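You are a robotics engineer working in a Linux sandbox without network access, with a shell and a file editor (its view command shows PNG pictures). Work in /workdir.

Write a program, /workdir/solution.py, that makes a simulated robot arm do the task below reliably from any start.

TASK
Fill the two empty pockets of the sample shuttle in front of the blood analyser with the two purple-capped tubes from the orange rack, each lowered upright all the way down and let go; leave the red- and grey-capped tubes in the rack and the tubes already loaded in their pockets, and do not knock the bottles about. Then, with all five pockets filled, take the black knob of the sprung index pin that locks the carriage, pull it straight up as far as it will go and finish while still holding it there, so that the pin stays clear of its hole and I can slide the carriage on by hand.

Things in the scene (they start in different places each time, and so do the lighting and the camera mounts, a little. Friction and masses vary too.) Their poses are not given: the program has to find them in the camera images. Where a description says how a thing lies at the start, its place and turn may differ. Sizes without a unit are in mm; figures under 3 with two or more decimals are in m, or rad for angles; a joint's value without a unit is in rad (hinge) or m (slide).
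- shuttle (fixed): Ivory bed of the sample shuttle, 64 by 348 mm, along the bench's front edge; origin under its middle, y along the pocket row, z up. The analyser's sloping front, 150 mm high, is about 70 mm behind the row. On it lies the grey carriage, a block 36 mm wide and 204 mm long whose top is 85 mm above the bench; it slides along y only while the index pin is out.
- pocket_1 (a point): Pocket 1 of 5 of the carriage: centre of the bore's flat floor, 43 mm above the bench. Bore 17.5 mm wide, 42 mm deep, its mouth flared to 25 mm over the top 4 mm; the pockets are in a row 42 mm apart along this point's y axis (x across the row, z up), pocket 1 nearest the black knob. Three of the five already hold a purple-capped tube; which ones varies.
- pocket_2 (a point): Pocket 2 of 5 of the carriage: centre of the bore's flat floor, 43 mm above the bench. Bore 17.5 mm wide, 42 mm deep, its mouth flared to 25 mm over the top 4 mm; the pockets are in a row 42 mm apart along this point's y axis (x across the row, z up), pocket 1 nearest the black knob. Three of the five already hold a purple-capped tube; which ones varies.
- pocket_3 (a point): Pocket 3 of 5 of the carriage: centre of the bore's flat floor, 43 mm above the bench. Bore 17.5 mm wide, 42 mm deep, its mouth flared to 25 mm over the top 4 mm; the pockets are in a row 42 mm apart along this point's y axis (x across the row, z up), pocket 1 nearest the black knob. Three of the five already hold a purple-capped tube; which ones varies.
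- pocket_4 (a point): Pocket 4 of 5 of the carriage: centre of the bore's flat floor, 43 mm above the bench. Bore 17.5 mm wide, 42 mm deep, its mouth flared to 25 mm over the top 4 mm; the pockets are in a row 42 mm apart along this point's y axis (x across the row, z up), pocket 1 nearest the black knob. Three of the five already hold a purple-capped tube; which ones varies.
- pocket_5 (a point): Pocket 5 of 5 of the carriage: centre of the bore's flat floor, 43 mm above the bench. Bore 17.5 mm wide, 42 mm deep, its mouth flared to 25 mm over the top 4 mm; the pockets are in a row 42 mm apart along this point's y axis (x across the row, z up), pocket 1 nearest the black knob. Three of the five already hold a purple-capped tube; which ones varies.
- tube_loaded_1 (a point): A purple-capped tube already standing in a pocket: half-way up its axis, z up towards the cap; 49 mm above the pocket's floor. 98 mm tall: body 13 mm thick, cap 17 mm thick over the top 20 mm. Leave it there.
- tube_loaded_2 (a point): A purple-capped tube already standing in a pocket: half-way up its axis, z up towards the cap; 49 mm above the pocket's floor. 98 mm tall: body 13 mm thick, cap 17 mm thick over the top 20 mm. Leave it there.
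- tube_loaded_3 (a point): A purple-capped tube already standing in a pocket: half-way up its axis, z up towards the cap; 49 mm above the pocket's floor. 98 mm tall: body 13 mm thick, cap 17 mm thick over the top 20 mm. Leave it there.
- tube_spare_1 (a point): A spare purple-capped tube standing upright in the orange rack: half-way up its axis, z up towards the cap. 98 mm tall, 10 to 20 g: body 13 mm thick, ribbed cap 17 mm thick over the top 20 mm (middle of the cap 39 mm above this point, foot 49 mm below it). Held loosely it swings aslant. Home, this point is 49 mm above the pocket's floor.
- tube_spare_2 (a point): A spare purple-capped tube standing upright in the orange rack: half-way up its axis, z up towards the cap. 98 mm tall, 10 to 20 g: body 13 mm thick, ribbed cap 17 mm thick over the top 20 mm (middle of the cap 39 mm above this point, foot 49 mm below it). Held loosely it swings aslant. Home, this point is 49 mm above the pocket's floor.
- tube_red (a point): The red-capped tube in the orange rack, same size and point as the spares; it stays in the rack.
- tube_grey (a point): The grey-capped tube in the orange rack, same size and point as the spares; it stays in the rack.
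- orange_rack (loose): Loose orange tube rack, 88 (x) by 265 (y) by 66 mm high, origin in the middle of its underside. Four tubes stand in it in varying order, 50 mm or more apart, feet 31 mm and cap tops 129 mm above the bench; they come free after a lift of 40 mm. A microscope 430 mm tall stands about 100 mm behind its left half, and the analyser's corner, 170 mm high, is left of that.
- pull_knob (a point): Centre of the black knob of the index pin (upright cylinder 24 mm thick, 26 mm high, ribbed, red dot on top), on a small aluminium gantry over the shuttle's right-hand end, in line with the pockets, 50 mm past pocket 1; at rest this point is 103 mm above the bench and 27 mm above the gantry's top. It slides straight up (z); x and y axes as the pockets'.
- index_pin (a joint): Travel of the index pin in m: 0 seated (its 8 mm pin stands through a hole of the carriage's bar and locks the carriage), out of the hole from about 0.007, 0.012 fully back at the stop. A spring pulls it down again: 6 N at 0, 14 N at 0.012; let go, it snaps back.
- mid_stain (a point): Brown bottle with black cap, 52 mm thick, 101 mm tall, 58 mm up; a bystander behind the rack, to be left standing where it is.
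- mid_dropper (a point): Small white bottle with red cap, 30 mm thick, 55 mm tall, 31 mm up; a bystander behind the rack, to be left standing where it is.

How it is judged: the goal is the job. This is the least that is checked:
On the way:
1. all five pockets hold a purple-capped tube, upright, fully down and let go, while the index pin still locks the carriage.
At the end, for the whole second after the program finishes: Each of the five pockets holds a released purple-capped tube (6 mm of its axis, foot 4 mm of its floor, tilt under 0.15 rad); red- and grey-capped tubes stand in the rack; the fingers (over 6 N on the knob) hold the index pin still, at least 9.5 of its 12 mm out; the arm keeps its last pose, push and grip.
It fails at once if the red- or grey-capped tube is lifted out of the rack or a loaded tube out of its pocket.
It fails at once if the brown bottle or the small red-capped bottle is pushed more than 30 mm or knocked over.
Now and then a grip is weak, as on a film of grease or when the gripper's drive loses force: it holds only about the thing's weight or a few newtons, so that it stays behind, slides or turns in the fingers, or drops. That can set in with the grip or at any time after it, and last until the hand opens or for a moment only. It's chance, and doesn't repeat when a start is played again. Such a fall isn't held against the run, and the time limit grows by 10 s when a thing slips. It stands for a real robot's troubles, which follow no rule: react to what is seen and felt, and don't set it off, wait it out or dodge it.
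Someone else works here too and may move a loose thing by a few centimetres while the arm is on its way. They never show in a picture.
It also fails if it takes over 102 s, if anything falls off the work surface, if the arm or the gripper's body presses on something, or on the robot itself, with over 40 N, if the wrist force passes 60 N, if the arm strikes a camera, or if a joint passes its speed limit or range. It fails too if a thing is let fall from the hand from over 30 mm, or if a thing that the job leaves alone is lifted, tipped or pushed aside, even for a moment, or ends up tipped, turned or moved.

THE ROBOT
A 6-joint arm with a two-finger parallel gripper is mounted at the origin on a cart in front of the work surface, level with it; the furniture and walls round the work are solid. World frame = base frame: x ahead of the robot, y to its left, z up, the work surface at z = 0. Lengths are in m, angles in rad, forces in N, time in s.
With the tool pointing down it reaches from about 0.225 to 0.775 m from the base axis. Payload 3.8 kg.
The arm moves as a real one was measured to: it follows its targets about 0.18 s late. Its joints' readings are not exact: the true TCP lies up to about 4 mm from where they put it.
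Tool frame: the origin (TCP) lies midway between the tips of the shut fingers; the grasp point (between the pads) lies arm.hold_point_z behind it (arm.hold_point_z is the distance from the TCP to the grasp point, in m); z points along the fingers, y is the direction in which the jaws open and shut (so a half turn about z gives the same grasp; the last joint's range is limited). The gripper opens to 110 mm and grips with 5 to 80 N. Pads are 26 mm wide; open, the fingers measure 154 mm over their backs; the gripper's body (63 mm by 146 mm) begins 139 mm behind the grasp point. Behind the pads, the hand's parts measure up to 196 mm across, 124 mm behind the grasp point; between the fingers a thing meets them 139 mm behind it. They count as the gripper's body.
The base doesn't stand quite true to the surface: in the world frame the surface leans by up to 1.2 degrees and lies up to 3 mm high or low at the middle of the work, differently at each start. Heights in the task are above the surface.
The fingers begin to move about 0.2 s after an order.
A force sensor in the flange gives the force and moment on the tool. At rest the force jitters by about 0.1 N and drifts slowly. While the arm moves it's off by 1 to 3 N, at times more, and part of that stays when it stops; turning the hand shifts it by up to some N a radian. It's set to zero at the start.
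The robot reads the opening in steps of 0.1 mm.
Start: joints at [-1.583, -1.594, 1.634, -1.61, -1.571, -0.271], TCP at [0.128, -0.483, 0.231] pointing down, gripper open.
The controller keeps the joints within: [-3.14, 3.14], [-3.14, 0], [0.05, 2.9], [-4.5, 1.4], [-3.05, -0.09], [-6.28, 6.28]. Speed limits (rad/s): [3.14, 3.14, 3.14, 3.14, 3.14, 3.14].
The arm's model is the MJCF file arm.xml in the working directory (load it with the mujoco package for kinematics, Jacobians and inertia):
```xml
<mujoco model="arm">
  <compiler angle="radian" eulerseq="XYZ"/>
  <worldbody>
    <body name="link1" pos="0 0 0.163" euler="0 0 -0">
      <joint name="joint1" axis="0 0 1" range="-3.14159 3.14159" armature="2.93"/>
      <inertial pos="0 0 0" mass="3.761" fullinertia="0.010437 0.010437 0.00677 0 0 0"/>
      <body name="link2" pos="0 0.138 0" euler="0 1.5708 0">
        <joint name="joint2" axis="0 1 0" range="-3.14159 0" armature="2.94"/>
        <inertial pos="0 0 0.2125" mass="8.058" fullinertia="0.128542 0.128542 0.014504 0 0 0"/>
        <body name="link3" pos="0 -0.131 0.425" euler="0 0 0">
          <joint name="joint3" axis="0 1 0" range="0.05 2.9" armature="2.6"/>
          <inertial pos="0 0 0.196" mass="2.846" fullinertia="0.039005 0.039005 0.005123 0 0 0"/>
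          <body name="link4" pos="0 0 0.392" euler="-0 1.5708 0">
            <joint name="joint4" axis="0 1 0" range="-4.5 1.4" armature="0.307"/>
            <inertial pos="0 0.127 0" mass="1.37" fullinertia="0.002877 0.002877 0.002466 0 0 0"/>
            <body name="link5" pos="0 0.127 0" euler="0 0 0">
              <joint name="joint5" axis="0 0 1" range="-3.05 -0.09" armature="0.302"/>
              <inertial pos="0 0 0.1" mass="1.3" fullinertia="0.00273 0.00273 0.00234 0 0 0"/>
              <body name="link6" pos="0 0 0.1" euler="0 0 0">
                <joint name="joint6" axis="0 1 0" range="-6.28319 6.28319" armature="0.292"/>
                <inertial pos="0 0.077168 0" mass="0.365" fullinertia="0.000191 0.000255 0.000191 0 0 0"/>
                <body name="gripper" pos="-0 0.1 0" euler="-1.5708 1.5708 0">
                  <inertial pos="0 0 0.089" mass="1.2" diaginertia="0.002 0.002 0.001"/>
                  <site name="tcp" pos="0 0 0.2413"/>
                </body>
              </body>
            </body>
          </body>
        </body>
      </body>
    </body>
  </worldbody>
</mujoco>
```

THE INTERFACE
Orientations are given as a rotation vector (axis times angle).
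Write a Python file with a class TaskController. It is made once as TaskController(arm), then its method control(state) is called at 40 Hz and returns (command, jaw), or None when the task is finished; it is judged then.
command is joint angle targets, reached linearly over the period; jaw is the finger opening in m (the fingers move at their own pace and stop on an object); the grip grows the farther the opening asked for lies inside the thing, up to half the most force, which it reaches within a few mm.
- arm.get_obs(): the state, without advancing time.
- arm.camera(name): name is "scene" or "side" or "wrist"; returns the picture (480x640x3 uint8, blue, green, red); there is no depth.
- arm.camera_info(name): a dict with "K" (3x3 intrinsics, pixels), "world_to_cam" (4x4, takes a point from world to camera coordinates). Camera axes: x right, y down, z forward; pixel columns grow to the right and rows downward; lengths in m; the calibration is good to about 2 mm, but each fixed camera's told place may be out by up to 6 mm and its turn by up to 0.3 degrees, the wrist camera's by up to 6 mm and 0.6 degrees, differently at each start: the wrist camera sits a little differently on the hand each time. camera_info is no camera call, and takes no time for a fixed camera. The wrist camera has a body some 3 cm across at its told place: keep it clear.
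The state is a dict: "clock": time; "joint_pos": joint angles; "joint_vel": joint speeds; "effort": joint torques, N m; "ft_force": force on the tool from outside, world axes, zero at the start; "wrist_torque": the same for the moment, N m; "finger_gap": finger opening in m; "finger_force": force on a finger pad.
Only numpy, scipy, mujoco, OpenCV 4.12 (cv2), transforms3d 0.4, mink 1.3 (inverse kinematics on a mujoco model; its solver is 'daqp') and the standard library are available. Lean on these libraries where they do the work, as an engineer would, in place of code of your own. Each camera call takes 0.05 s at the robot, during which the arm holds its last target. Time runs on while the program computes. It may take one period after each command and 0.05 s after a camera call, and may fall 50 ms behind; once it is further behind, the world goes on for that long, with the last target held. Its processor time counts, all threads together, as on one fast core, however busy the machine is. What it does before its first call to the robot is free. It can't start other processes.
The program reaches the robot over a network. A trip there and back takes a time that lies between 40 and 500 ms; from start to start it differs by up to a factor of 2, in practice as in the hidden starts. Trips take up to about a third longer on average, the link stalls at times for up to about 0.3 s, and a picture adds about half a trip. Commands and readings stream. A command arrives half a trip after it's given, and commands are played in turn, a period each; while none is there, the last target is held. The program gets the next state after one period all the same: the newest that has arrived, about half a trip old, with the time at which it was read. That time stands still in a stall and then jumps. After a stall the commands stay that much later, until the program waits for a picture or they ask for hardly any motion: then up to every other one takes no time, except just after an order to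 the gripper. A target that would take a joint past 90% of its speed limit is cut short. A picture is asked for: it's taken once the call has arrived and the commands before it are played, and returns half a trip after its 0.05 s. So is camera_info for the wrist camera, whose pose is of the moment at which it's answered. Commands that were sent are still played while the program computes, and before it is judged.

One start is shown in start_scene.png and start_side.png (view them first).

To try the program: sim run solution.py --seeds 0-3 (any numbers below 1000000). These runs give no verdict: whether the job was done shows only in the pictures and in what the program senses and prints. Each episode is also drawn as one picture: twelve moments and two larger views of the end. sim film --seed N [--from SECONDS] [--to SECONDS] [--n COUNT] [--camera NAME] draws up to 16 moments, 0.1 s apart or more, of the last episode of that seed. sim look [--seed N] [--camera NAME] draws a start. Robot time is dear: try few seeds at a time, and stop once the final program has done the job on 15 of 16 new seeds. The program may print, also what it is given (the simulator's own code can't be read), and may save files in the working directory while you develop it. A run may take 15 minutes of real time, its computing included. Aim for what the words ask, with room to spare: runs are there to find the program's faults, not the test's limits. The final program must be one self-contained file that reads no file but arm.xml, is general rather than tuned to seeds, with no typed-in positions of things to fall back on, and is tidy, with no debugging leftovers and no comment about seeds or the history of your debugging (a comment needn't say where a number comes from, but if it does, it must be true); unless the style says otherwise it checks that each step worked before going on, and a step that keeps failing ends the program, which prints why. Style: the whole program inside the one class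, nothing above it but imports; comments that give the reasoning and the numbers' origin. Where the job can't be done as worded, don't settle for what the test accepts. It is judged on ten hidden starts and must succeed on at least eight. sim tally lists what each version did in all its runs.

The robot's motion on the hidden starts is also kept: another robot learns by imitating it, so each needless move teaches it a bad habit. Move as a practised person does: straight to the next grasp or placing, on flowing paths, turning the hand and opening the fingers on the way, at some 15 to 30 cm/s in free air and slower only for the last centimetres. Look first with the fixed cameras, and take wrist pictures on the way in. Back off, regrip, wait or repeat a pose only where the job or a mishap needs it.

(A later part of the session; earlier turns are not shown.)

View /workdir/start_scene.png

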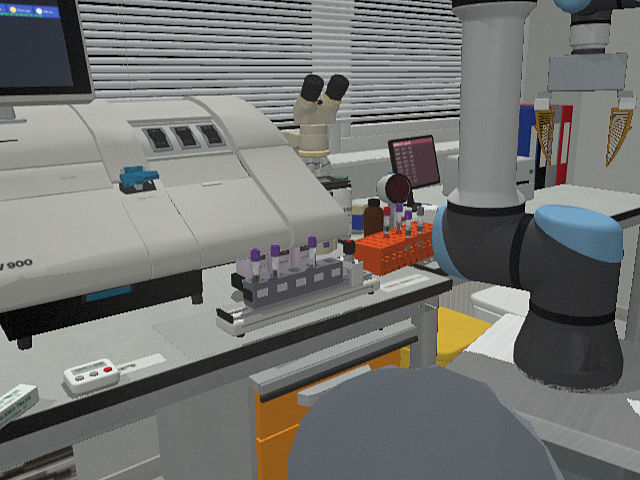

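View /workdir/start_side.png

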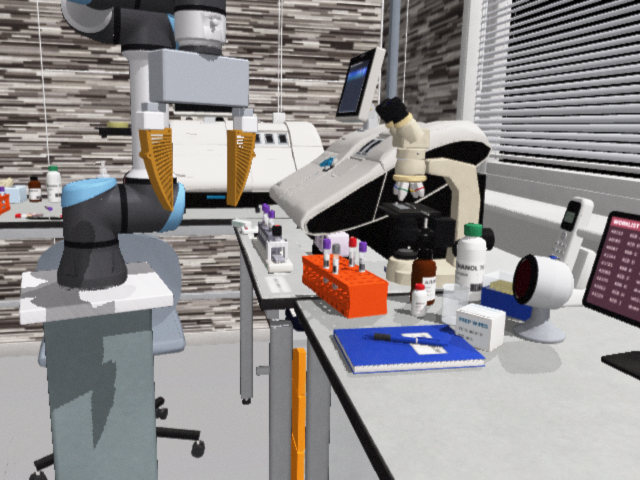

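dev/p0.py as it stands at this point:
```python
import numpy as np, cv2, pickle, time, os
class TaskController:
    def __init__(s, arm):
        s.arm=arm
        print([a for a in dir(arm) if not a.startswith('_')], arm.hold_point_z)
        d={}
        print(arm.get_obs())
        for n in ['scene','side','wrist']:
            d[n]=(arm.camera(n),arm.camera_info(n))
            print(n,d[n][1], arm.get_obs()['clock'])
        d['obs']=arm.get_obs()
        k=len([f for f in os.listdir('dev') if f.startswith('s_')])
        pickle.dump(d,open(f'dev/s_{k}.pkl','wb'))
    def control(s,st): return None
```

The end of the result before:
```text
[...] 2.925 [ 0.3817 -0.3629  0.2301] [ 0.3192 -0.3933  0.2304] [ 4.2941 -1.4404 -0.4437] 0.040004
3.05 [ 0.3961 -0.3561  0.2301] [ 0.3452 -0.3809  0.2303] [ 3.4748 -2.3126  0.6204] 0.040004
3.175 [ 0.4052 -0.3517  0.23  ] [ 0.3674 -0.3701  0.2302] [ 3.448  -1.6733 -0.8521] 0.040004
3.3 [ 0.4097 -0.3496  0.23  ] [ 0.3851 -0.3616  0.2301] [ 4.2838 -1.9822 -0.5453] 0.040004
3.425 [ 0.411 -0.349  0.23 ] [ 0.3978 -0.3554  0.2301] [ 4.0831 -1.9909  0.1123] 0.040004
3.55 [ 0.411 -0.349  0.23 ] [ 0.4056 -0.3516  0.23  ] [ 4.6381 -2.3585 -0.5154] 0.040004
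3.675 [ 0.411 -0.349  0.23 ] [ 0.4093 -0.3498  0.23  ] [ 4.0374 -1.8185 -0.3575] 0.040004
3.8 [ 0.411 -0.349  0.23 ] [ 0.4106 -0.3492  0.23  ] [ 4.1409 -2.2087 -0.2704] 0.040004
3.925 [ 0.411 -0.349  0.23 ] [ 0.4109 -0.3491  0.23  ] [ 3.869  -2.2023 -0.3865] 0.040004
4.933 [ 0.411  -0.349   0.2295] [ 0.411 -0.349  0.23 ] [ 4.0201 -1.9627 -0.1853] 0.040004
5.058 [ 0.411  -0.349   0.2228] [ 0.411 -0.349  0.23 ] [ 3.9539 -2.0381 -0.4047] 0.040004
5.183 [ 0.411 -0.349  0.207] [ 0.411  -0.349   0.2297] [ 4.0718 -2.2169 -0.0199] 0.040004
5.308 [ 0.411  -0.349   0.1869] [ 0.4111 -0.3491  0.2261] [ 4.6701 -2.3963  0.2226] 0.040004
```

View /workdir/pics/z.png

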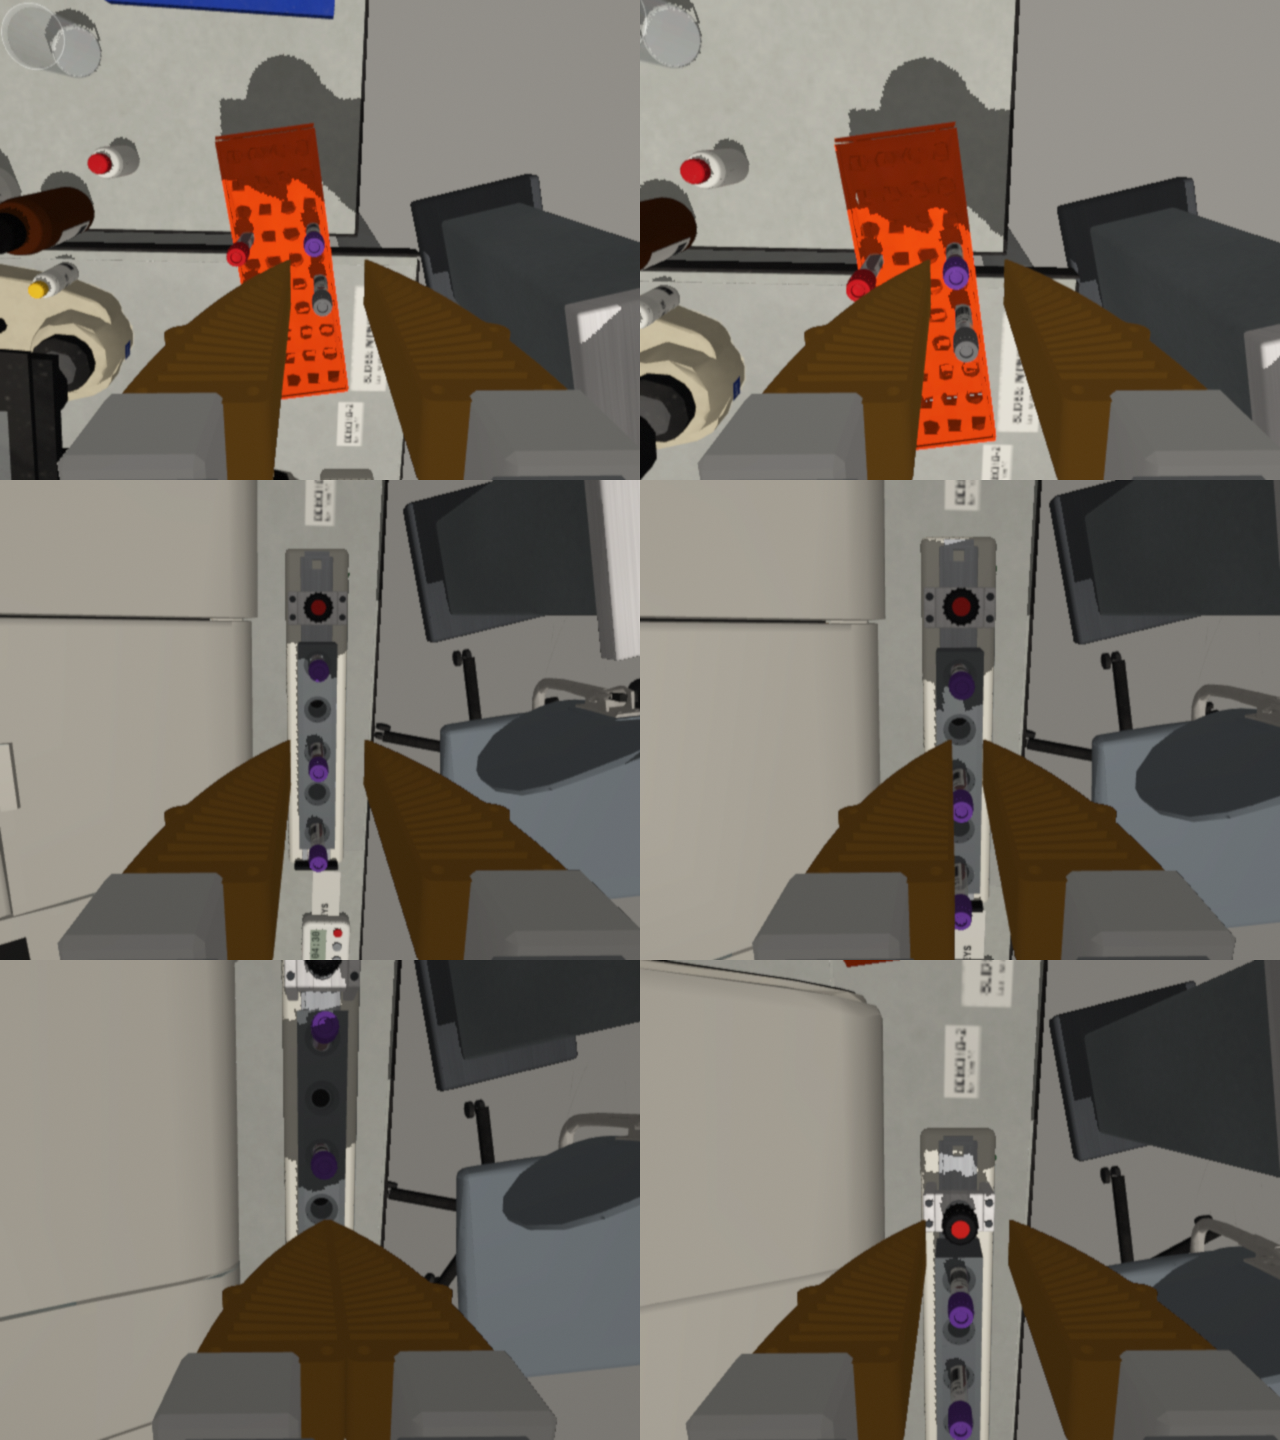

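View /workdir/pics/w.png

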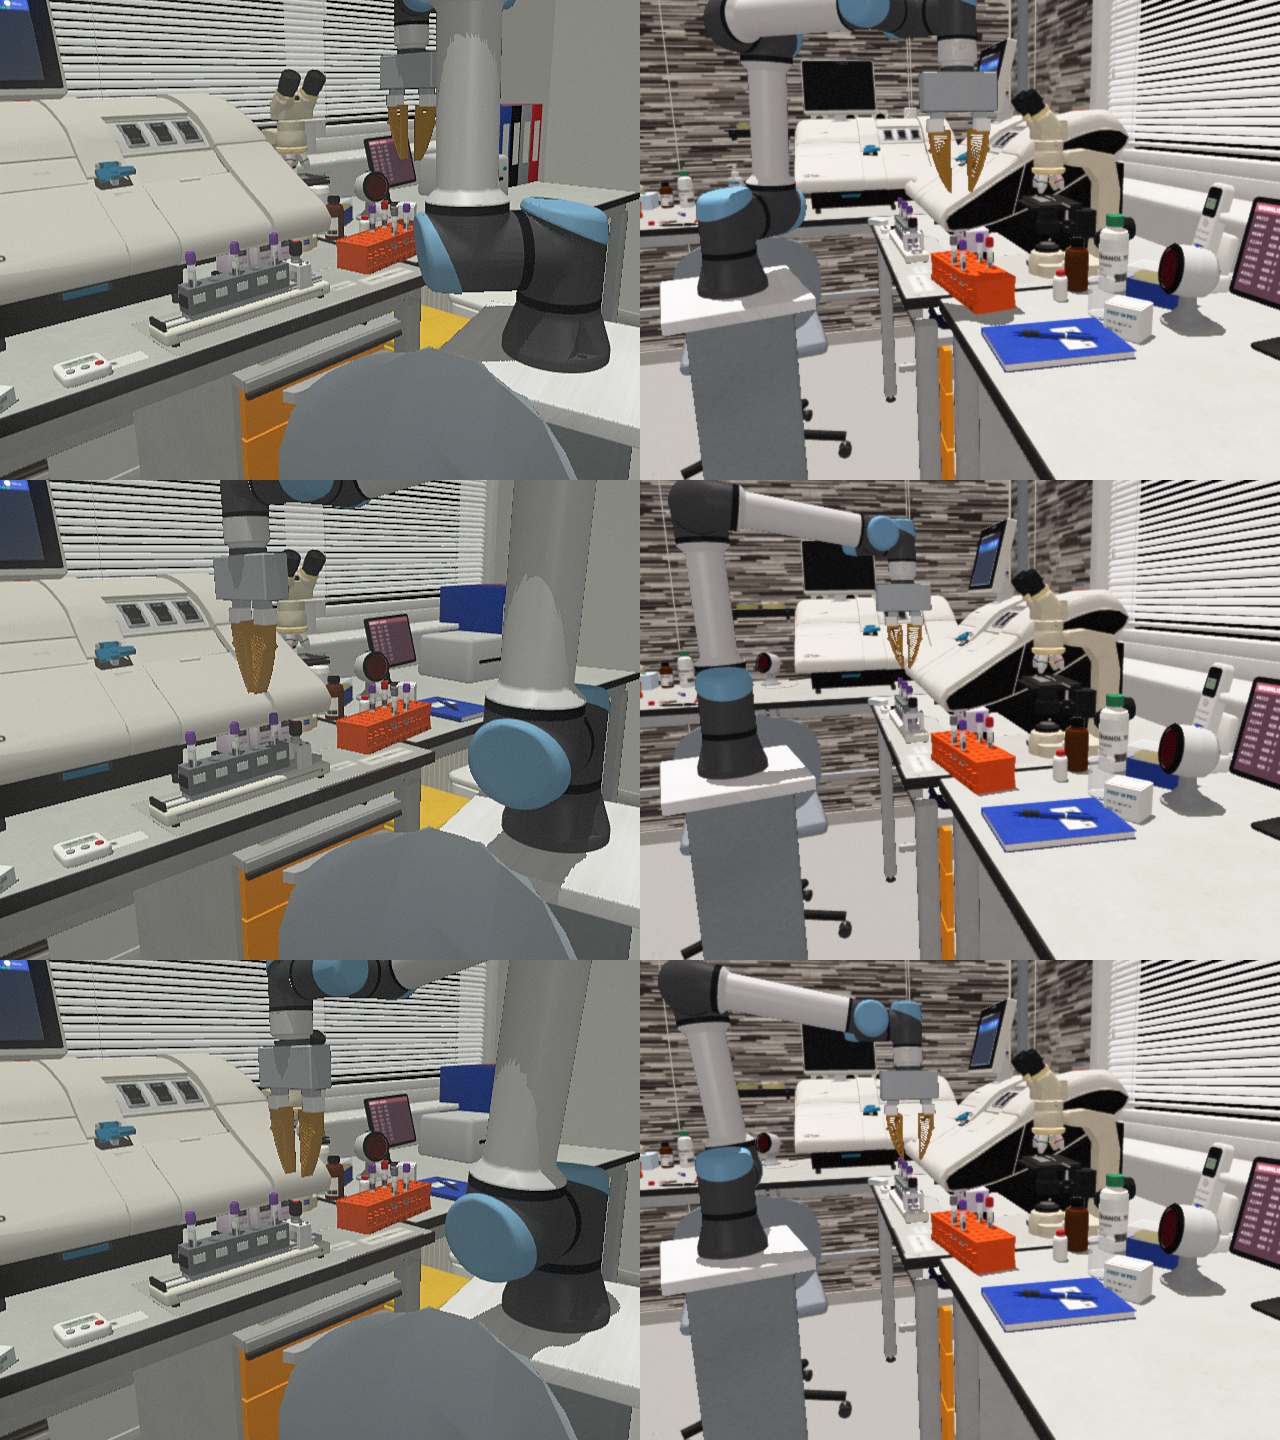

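```bash
cd /workdir; cat > dev/d.py <<'E'
import pickle,cv2,numpy as np
pics,log=pickle.load(open('dev/p1.pkl','rb'))
def z(i,v0,v1,u0=275,u1=365,f=4):
    a=pics[i]['wrist'][0][v0:v1,u0:u1]; a=(255*(a/255.)**.6).astype(np.uint8)
    return cv2.resize(a,None,fx=f,fy=f,interpolation=cv2.INTER_CUBIC)
cv2.imwrite('pics/z.png',np.hstack([z(3,90,400),z(4,90,400),z(5,0,310),z(6,170,480),z(2,170,480)]))
a=pics[0]['wrist'][0]
cv2.imwrite('pics/w.png',np.hstack([cv2.resize(a[240:340,u:u+80],None,fx=8,fy=8,interpolation=cv2.INTER_NEAREST) for u in (170,405)]))
h=cv2.cvtColor(a,cv2.COLOR_BGR2HSV)
for p in [(280,215),(300,200),(350,150),(420,120),(280,440),(330,460),(260,130),(50,190)]:print(p,a[p],h[p])
E
python dev/d.py
```

View /workdir/pics/z.png

View /workdir/pics/w.png

```text
(280, 215) [13 44 64] [ 18 203  64]
(300, 200) [12 43 64] [ 18 207  64]
(350, 150) [14 45 68] [ 17 203  68]
(420, 120) [14 50 77] [ 17 209  77]
(280, 440) [14 45 67] [ 18 202  67]
(330, 460) [12 43 66] [ 17 209  66]
(260, 130) [  2  55 104] [ 16 250 104]
(50, 190) [41 43 45] [15 23 45]
```

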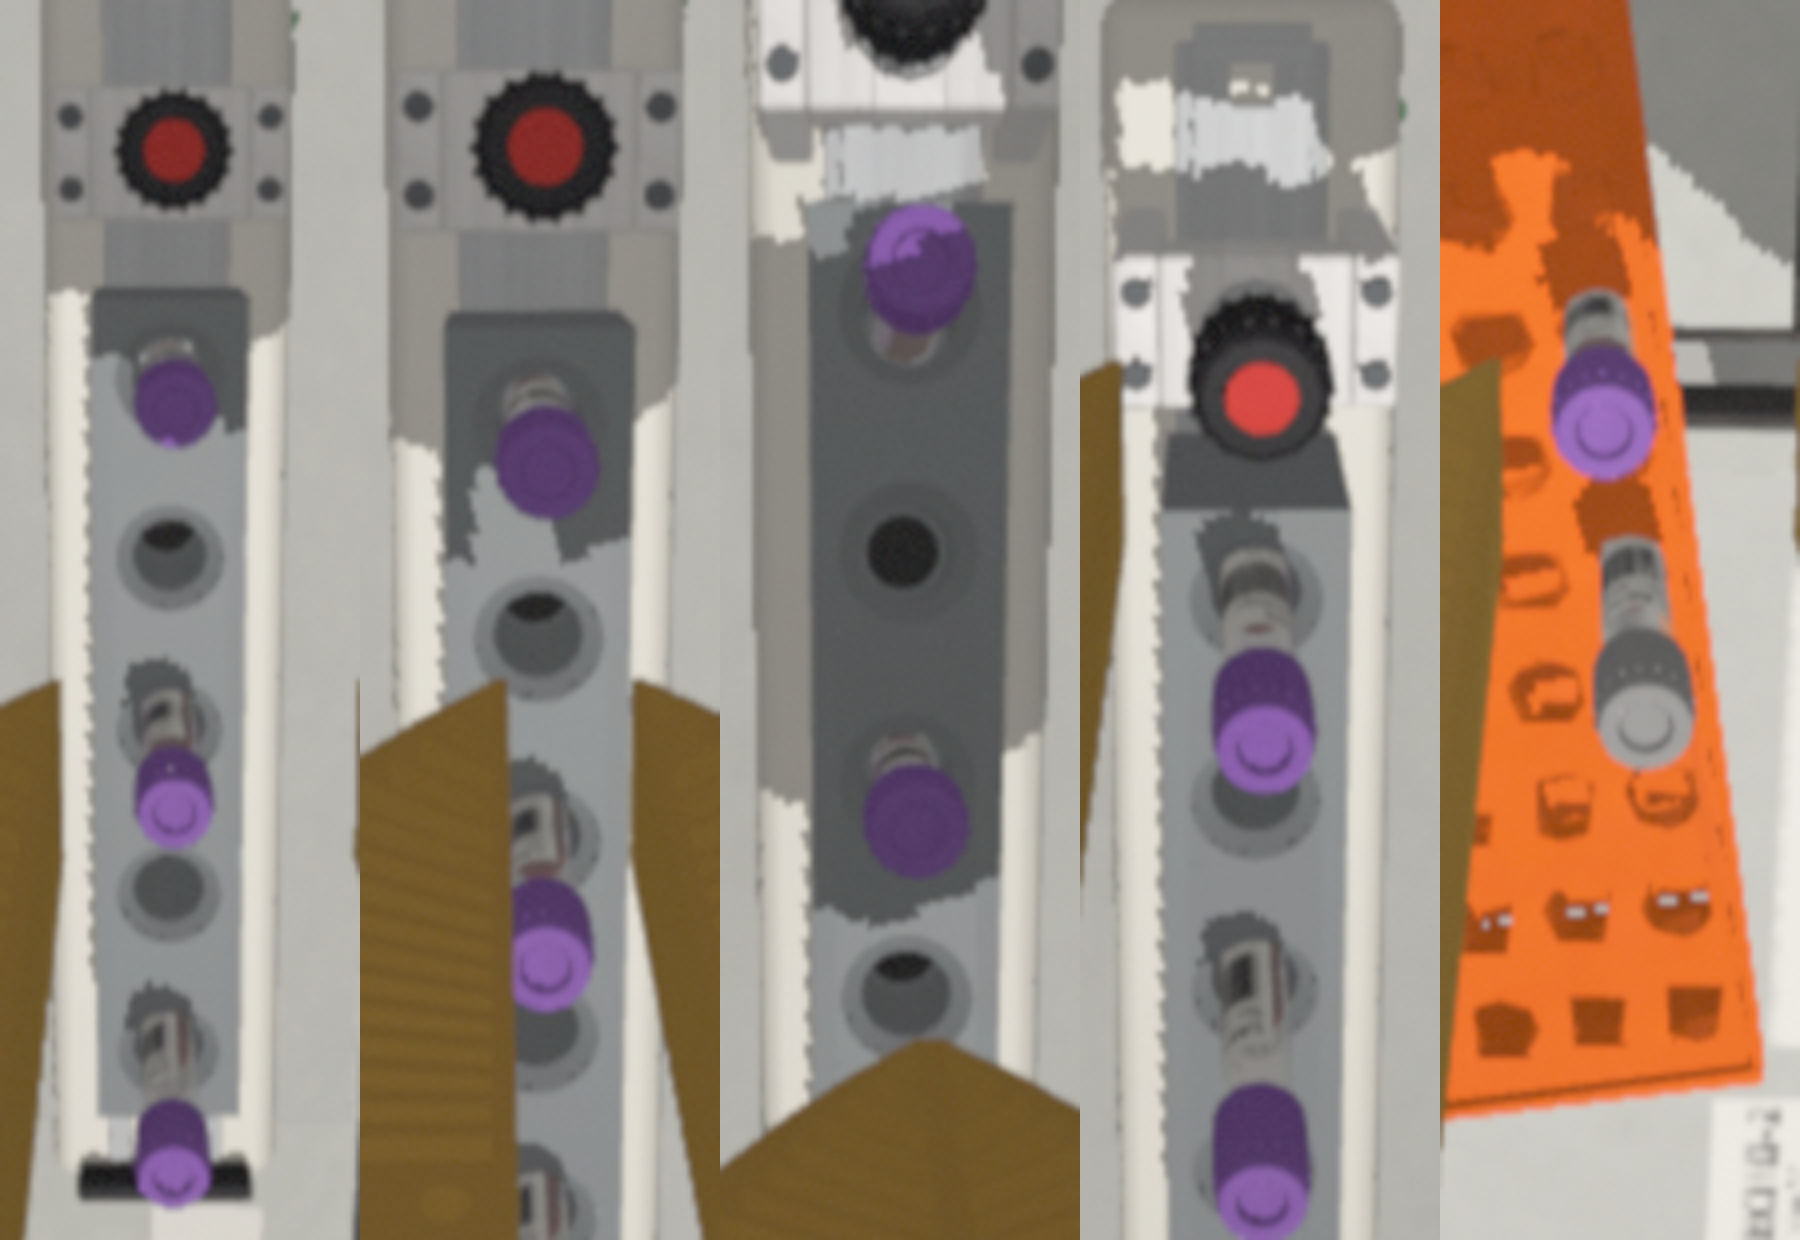

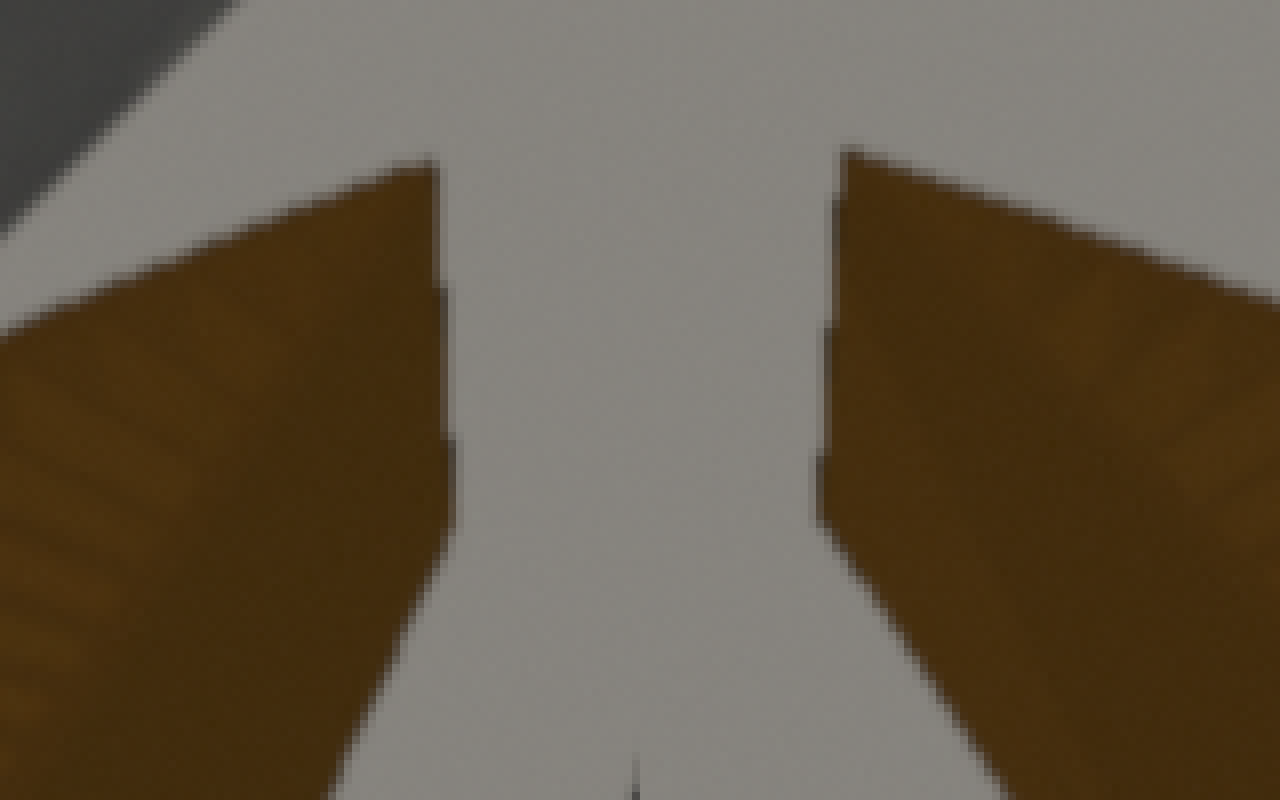

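```bash
cd /workdir; sed -i '/print/d' dev/p0.py; sed -i "s/k=len.*/k=int(abs(d['scene'][1]['world_to_cam'][0,3])*1e6)/" dev/p0.py; for s in 2 4 5 7 9 10 11 12; do sim run dev/p0.py --seeds $s | head -1; f=$(ls -t dev/s_*.pkl | head -1); mv $f dev/st_$s.pkl; done; mv dev/s_0.pkl dev/st_0.pkl
cat > dev/e.py <<'E'
import pickle,cv2,numpy as np,glob
np.set_printoptions(precision=3,suppress=True,linewidth=150)
W=[];M=[]
for s in (0,2,4,5,7,9,10,11,12):
    d=pickle.load(open(f'dev/st_{s}.pkl','rb'))
    print(s,d['obs']['clock'],d['obs']['joint_pos'],[d[n][1]['K'][[0,0,1],[0,2,2]] for n in('wrist',)],np.linalg.inv(d['wrist'][1]['world_to_cam'])[:3,3])
    W.append(d['wrist'][0])
    r=[]
    for n in('scene','side'):
        h=cv2.cvtColor(d[n][0],cv2.COLOR_BGR2HSV)
        m=cv2.inRange(h,(124,70,35),(148,255,255))
        k,l,st,c=cv2.connectedComponentsWithStats(m)
        print('  ',n,[(tuple(c[i].round().astype(int).tolist()),int(st[i,4]),np.median(h[l==i],0).astype(int).tolist()) for i in range(1,k) if st[i,4]>5])
cv2.imwrite('pics/z.png',np.vstack([np.hstack(W[i:i+3]) for i in(0,3,6)]))
d=pickle.load(open('dev/st_0.pkl','rb'))
E
python dev/e.py
```

View /workdir/pics/z.png

```text
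seed 2: ran (1.87 s)
seed 4: ran (1.87 s)
seed 5: ran (1.94 s)
seed 7: ran (1.85 s)
seed 9: ran (1.92 s)
seed 10: ran (2.05 s)
seed 11: ran (2.04 s)
seed 12: ran (1.84 s)
0 0.8167 [-1.583 -1.594  1.634 -1.61  -1.571 -0.271] [array([428.334, 312.489, 231.131])] [ 0.153 -0.558  0.452]
   scene [((507, 106), 18, [135, 106, 105]), ((372, 208), 62, [136, 116, 105]), ((406, 207), 59, [135, 126, 103]), ((273, 238), 99, [135, 102, 107]), ((234, 247), 109, [135, 103, 109]), ((190, 258), 132, [135, 101, 108])]
   side [((264, 205), 113, [136, 144, 111]), ((43, 214), 11, [136, 111, 132]), ((339, 237), 69, [136, 142, 111]), ((322, 244), 79, [136, 148, 111])]
2 0.5333 [-1.583 -1.594  1.634 -1.61  -1.571 -0.271] [array([428.334, 312.489, 231.131])] [ 0.153 -0.558  0.452]
   scene [((514, 109), 16, [137, 133, 79]), ((397, 206), 64, [136, 144, 120]), ((389, 211), 58, [136, 147, 117]), ((282, 238), 104, [136, 145, 117]), ((220, 250), 121, [136, 144, 119]), ((197, 254), 128, [136, 144, 111])]
   side [((385, 100), 6, [125, 156, 43]), ((265, 209), 96, [136, 147, 141]), ((46, 216), 11, [136, 101, 149]), ((328, 246), 80, [136, 144, 136]), ((342, 251), 78, [136, 147, 138])]
4 0.5333 [-1.583 -1.594  1.634 -1.61  -1.571 -0.271] [array([428.334, 312.489, 231.131])] [ 0.153 -0.558  0.452]
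   scene [((398, 202), 59, [137, 121, 96]), ((431, 205), 57, [137, 131, 90]), ((286, 236), 95, [137, 101, 97]), ((266, 239), 103, [136, 102, 95]), ((246, 244), 105, [136, 100, 97])]
   side [((386, 102), 8, [125, 96, 45]), ((36, 202), 12, [138, 100, 119]), ((263, 207), 69, [138, 114, 114]), ((344, 248), 45, [140, 121, 107]), ((318, 255), 88, [140, 124, 109])]
5 0.6 [-1.583 -1.594  1.634 -1.61  -1.571 -0.271] [array([428.334, 312.489, 231.131])] [ 0.153 -0.558  0.452]
   scene [((527, 119), 9, [135, 127, 94]), ((382, 209), 44, [137, 140, 83]), ((406, 210), 42, [138, 144, 78]), ((319, 242), 92, [138, 143, 76]), ((301, 246), 101, [138, 141, 78]), ((282, 249), 102, [138, 142, 77])]
   side [((391, 91), 11, [125, 159, 40]), ((7, 193), 15, [139, 129, 92]), ((275, 208), 69, [139, 144, 114]), ((56, 210), 9, [139, 110, 109]), ((396, 238), 89, [140, 144, 104]), ((378, 244), 69, [140, 145, 98])]
7 0.5167 [-1.583 -1.594  1.634 -1.61  -1.571 -0.271] [array([428.334, 312.489, 231.131])] [ 0.153 -0.558  0.452]
   scene [((519, 121), 7, [126, 118, 122]), ((401, 218), 119, [137, 118, 83]), ((290, 250), 103, [136, 103, 88]), ((251, 258), 116, [135, 101, 89]), ((231, 262), 121, [136, 101, 90])]
   side [((2, 186), 17, [135, 138, 96]), ((265, 205), 100, [135, 138, 103]), ((50, 205), 9, [136, 113, 125]), ((328, 241), 64, [138, 122, 107]), ((363, 245), 71, [139, 120, 108])]
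9 0.5833 [-1.583 -1.594  1.634 -1.61  -1.571 -0.271] [array([428.334, 312.489, 231.131])] [ 0.153 -0.558  0.452]
   scene [((374, 215), 57, [135, 143, 99]), ((399, 217), 43, [135, 154, 98]), ((338, 232), 6, [131, 91, 40]), ((269, 249), 102, [135, 145, 96]), ((250, 253), 115, [136, 143, 98]), ((231, 257), 115, [135, 143, 99])]
   side [((0, 182), 8, [136, 117, 107]), ((264, 203), 69, [138, 112, 120]), ((48, 201), 9, [138, 109, 123]), ((355, 241), 60, [140, 126, 115]), ((332, 246), 76, [141, 121, 116])]
10 0.7 [-1.583 -1.594  1.634 -1.61  -1.571 -0.271] [array([428.334, 312.489, 231.131])] [ 0.153 -0.558  0.452]
   scene [((528, 117), 10, [137, 131, 92]), ((383, 205), 57, [139, 108, 105]), ((395, 210), 56, [140, 108, 101]), ((340, 224), 78, [139, 100, 107]), ((324, 226), 77, [139, 99, 107]), ((307, 229), 85, [139, 95, 106])]
   side [((0, 181), 9, [140, 126, 129]), ((49, 202), 10, [140, 108, 130]), ((282, 213), 93, [141, 102, 142]), ((341, 241), 55, [143, 106, 139]), ((370, 242), 68, [142, 122, 133])]
11 0.6917 [-1.583 -1.594  1.634 -1.61  -1.571 -0.271] [array([428.334, 312.489, 231.131])] [ 0.153 -0.558  0.452]
   scene [((523, 112), 10, [130, 131, 68]), ((389, 206), 113, [136, 144, 106]), ((281, 236), 98, [136, 147, 101]), ((262, 240), 105, [136, 145, 103]), ((241, 243), 111, [136, 146, 97])]
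   side [((396, 102), 8, [128, 103, 38]), ((2, 190), 18, [136, 124, 149]), ((278, 210), 77, [137, 112, 151]), ((51, 210), 13, [137, 112, 147]), ((354, 244), 60, [139, 125, 146]), ((372, 248), 82, [138, 132, 149])]
12 0.5083 [-1.583 -1.594  1.634 -1.61  -1.571 -0.271] [array([428.334, 312.489, 231.131])] [ 0.153 -0.558  0.452]
   scene [((389, 210), 61, [136, 119, 79]), ((374, 213), 57, [137, 115, 78]), ((347, 220), 6, [127, 73, 73]), ((311, 237), 95, [135, 103, 79]), ((293, 241), 100, [135, 122, 77]), ((254, 249), 122, [135, 139, 77])]
   side [((264, 213), 93, [135, 152, 113]), ((46, 210), 9, [135, 112, 119]), ((333, 246), 131, [135, 151, 108])]
```

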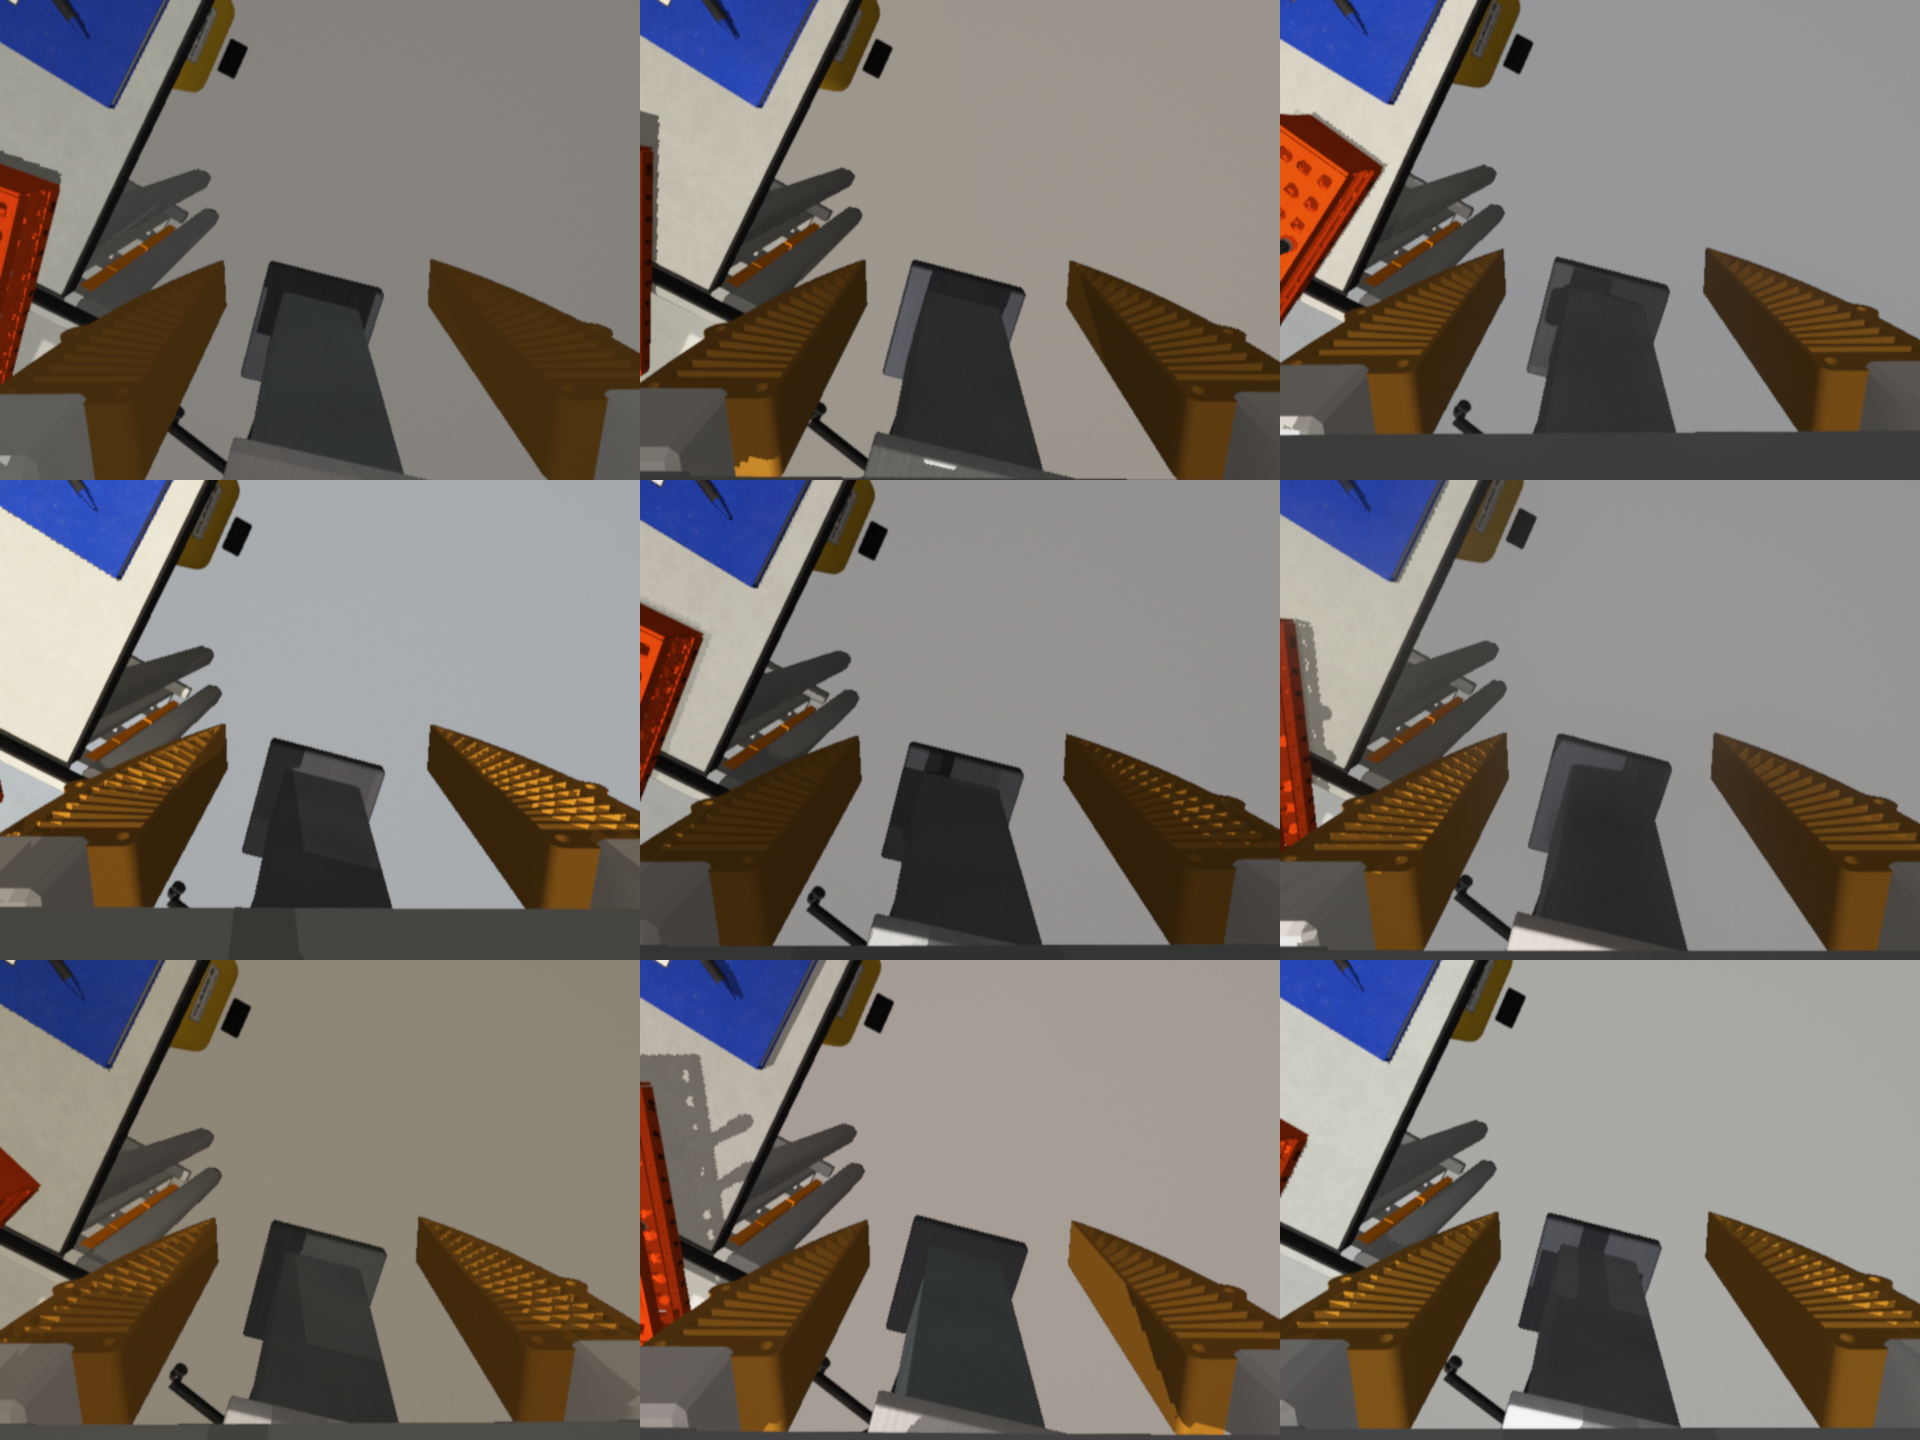

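```bash
cd /workdir; cat > dev/f.py <<'E'
import pickle,cv2,numpy as np,mujoco
from scipy.optimize import least_squares
from scipy.spatial.transform import Rotation as Rot
np.set_printoptions(precision=2,suppress=True,linewidth=170)
m=mujoco.MjModel.from_xml_path('arm.xml');D=mujoco.MjData(m)
def fk(q):
    D.qpos[:]=q;mujoco.mj_kinematics(m,D)
    T=np.eye(4);T[:3,:3]=D.site_xmat[0].reshape(3,3);T[:3,3]=D.site_xpos[0];return T
def proj(P,X):
    h=np.atleast_2d(X)@P[:,:3].T+P[:,3];return h[:,:2]/h[:,2:]
def cal(img,K,M,gap):
    h=cv2.cvtColor(img,cv2.COLOR_BGR2HSV);mask=cv2.inRange(h,(12,130,20),(24,255,255))
    n,l,st,c=cv2.connectedComponentsWithStats(mask);ids=sorted(1+np.argsort(st[1:,4])[-2:],key=lambda i:c[i,0])
    E=[];tops=[]
    for i,sg in zip(ids,(1,-1)):
        pts=[]
        for v in range(st[i,1]+5,st[i,1]+150):
            us=np.flatnonzero(l[v]==i);u=us[-1] if sg>0 else us[0]
            b=img[v,u+sg*np.arange(-3,6),0].astype(float)
            if b[-1]-b[0]>30: pts.append((u+sg*(5.5-np.sum((b-b[0])/(b[-1]-b[0]))),v))
        E.append(np.array(pts));tops.append(st[i,1])
    def mk(x):
        T=M.copy();T[:3,3]+=x[:3]/1000;T[:3,:3]=Rot.from_rotvec(np.radians(x[3:6])).as_matrix()@M[:3,:3];return T
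    def res(x):
        P=K@np.linalg.inv(mk(x))[:3];r=[]
        for e,sg in zip(E,(1,-1)):
            p=proj(P,[[-.013,sg*gap/2,0],[.013,sg*gap/2,0],[.013,sg*gap/2,-.13]])
            r.append((np.interp(e[:,1],p[:,1],p[:,0])-e[:,0])/.5)
        return np.r_[np.concatenate(r),x[:3]/4,x[3:6]/.4]
    r=least_squares(res,np.zeros(6),loss='soft_l1')
    P=K@np.linalg.inv(mk(r.x))[:3]
    return mk(r.x),r.x,r.fun[:-6].std()*.5,np.array(tops)-proj(P,[[-.013,gap/2,0],[-.013,-gap/2,0]])[:,1]
if __name__=='__main__':
  for s in (0,2,4,5,7,9,10,11,12):
    d=pickle.load(open(f'dev/st_{s}.pkl','rb'))
    M=np.linalg.inv(fk(d['obs']['joint_pos']))@np.linalg.inv(d['wrist'][1]['world_to_cam'])
    print(s,d['obs']['finger_gap'],*cal(d['wrist'][0],d['wrist'][1]['K'],M,d['obs']['finger_gap'])[1:])
  pics,log=pickle.load(open('dev/p1.pkl','rb'))
  for d in pics:
    if d['obs']['finger_gap']>.03:print(d['tag'],*cal(d['wrist'][0],d['wrist'][1]['K'],M,d['obs']['finger_gap'])[1:])
  d=pics[1];P={n:d[n][1]['K']@d[n][1]['world_to_cam'][:3] for n in ['scene','side']}
  for a,b in [((289,73),(379,95)),((318,74),(386,95)),((326,222),(303,225))]:
    X=cv2.triangulatePoints(P['scene'],P['side'],np.float64(a).reshape(2,1),np.float64(b).reshape(2,1))[:,0];print(X[:3]/X[3]*1000)
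E
python dev/f.py
```

```text
0 0.11055899999999999 [-2.99  4.06  1.43  0.44 -0.04  0.16] 0.3396536226621021 [1.31 1.4 ]
2 0.11055899999999999 [-4.18  1.69 -1.05 -0.3   0.03 -0.25] 0.3137508771953901 [2.04 1.94]
4 0.11055899999999999 [ 1.96  1.06 -5.    0.06 -0.17  0.36] 0.165143701698503 [1.39 1.72]
5 0.11055899999999999 [ 4.45  2.71 -2.48 -0.1   0.06 -0.21] 0.16633189146325472 [2.16 2.4 ]
7 0.11055899999999999 [ 0.72 -1.29  0.84 -0.18 -0.3   0.38] 0.16573972291270983 [2.22 1.41]
9 0.11055899999999999 [-0.73  1.77 -0.07 -0.19  0.34  0.68] 0.1836399443900084 [2.48 5.72]
10 0.11055899999999999 [-3.14 -2.02 -3.21  0.25  0.01  0.13] 0.16796633689886975 [1.05 0.82]
11 0.11055899999999999 [-4.43  1.9  -2.44 -0.5  -0.01 -0.07] 0.3855663266850554 [1.84 2.13]
12 0.11055899999999999 [ 2.26  1.4   3.57  0.21 -0.07 -0.11] 0.47454185464548376 [1.89 1.79]
start [-2.94  3.96  1.43  0.45 -0.05  0.22] 0.36922028042398003 [1.25 1.55]
rack_hi [-2.89  3.7   0.01  0.33 -0.18  0.22] 0.3849907149984638 [0.51 1.94]
rack_lo [-7.37  5.22 -8.99  0.39 -0.01  0.17] 0.3811652047056576 [-1.04 -0.67]
sh_hi [-2.53  3.47  0.08  0.35 -0.42  0.4 ] 0.6454450216315261 [0.27 0.93]
knob [-2.71  3.16  0.94  0.32 -0.22  0.49] 0.5784874642804341 [0.86 1.71]
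[ 640.24 -224.31  422.82]
[ 610.19 -295.04  418.97]
[ 482.41 -122.48  118.18]
```

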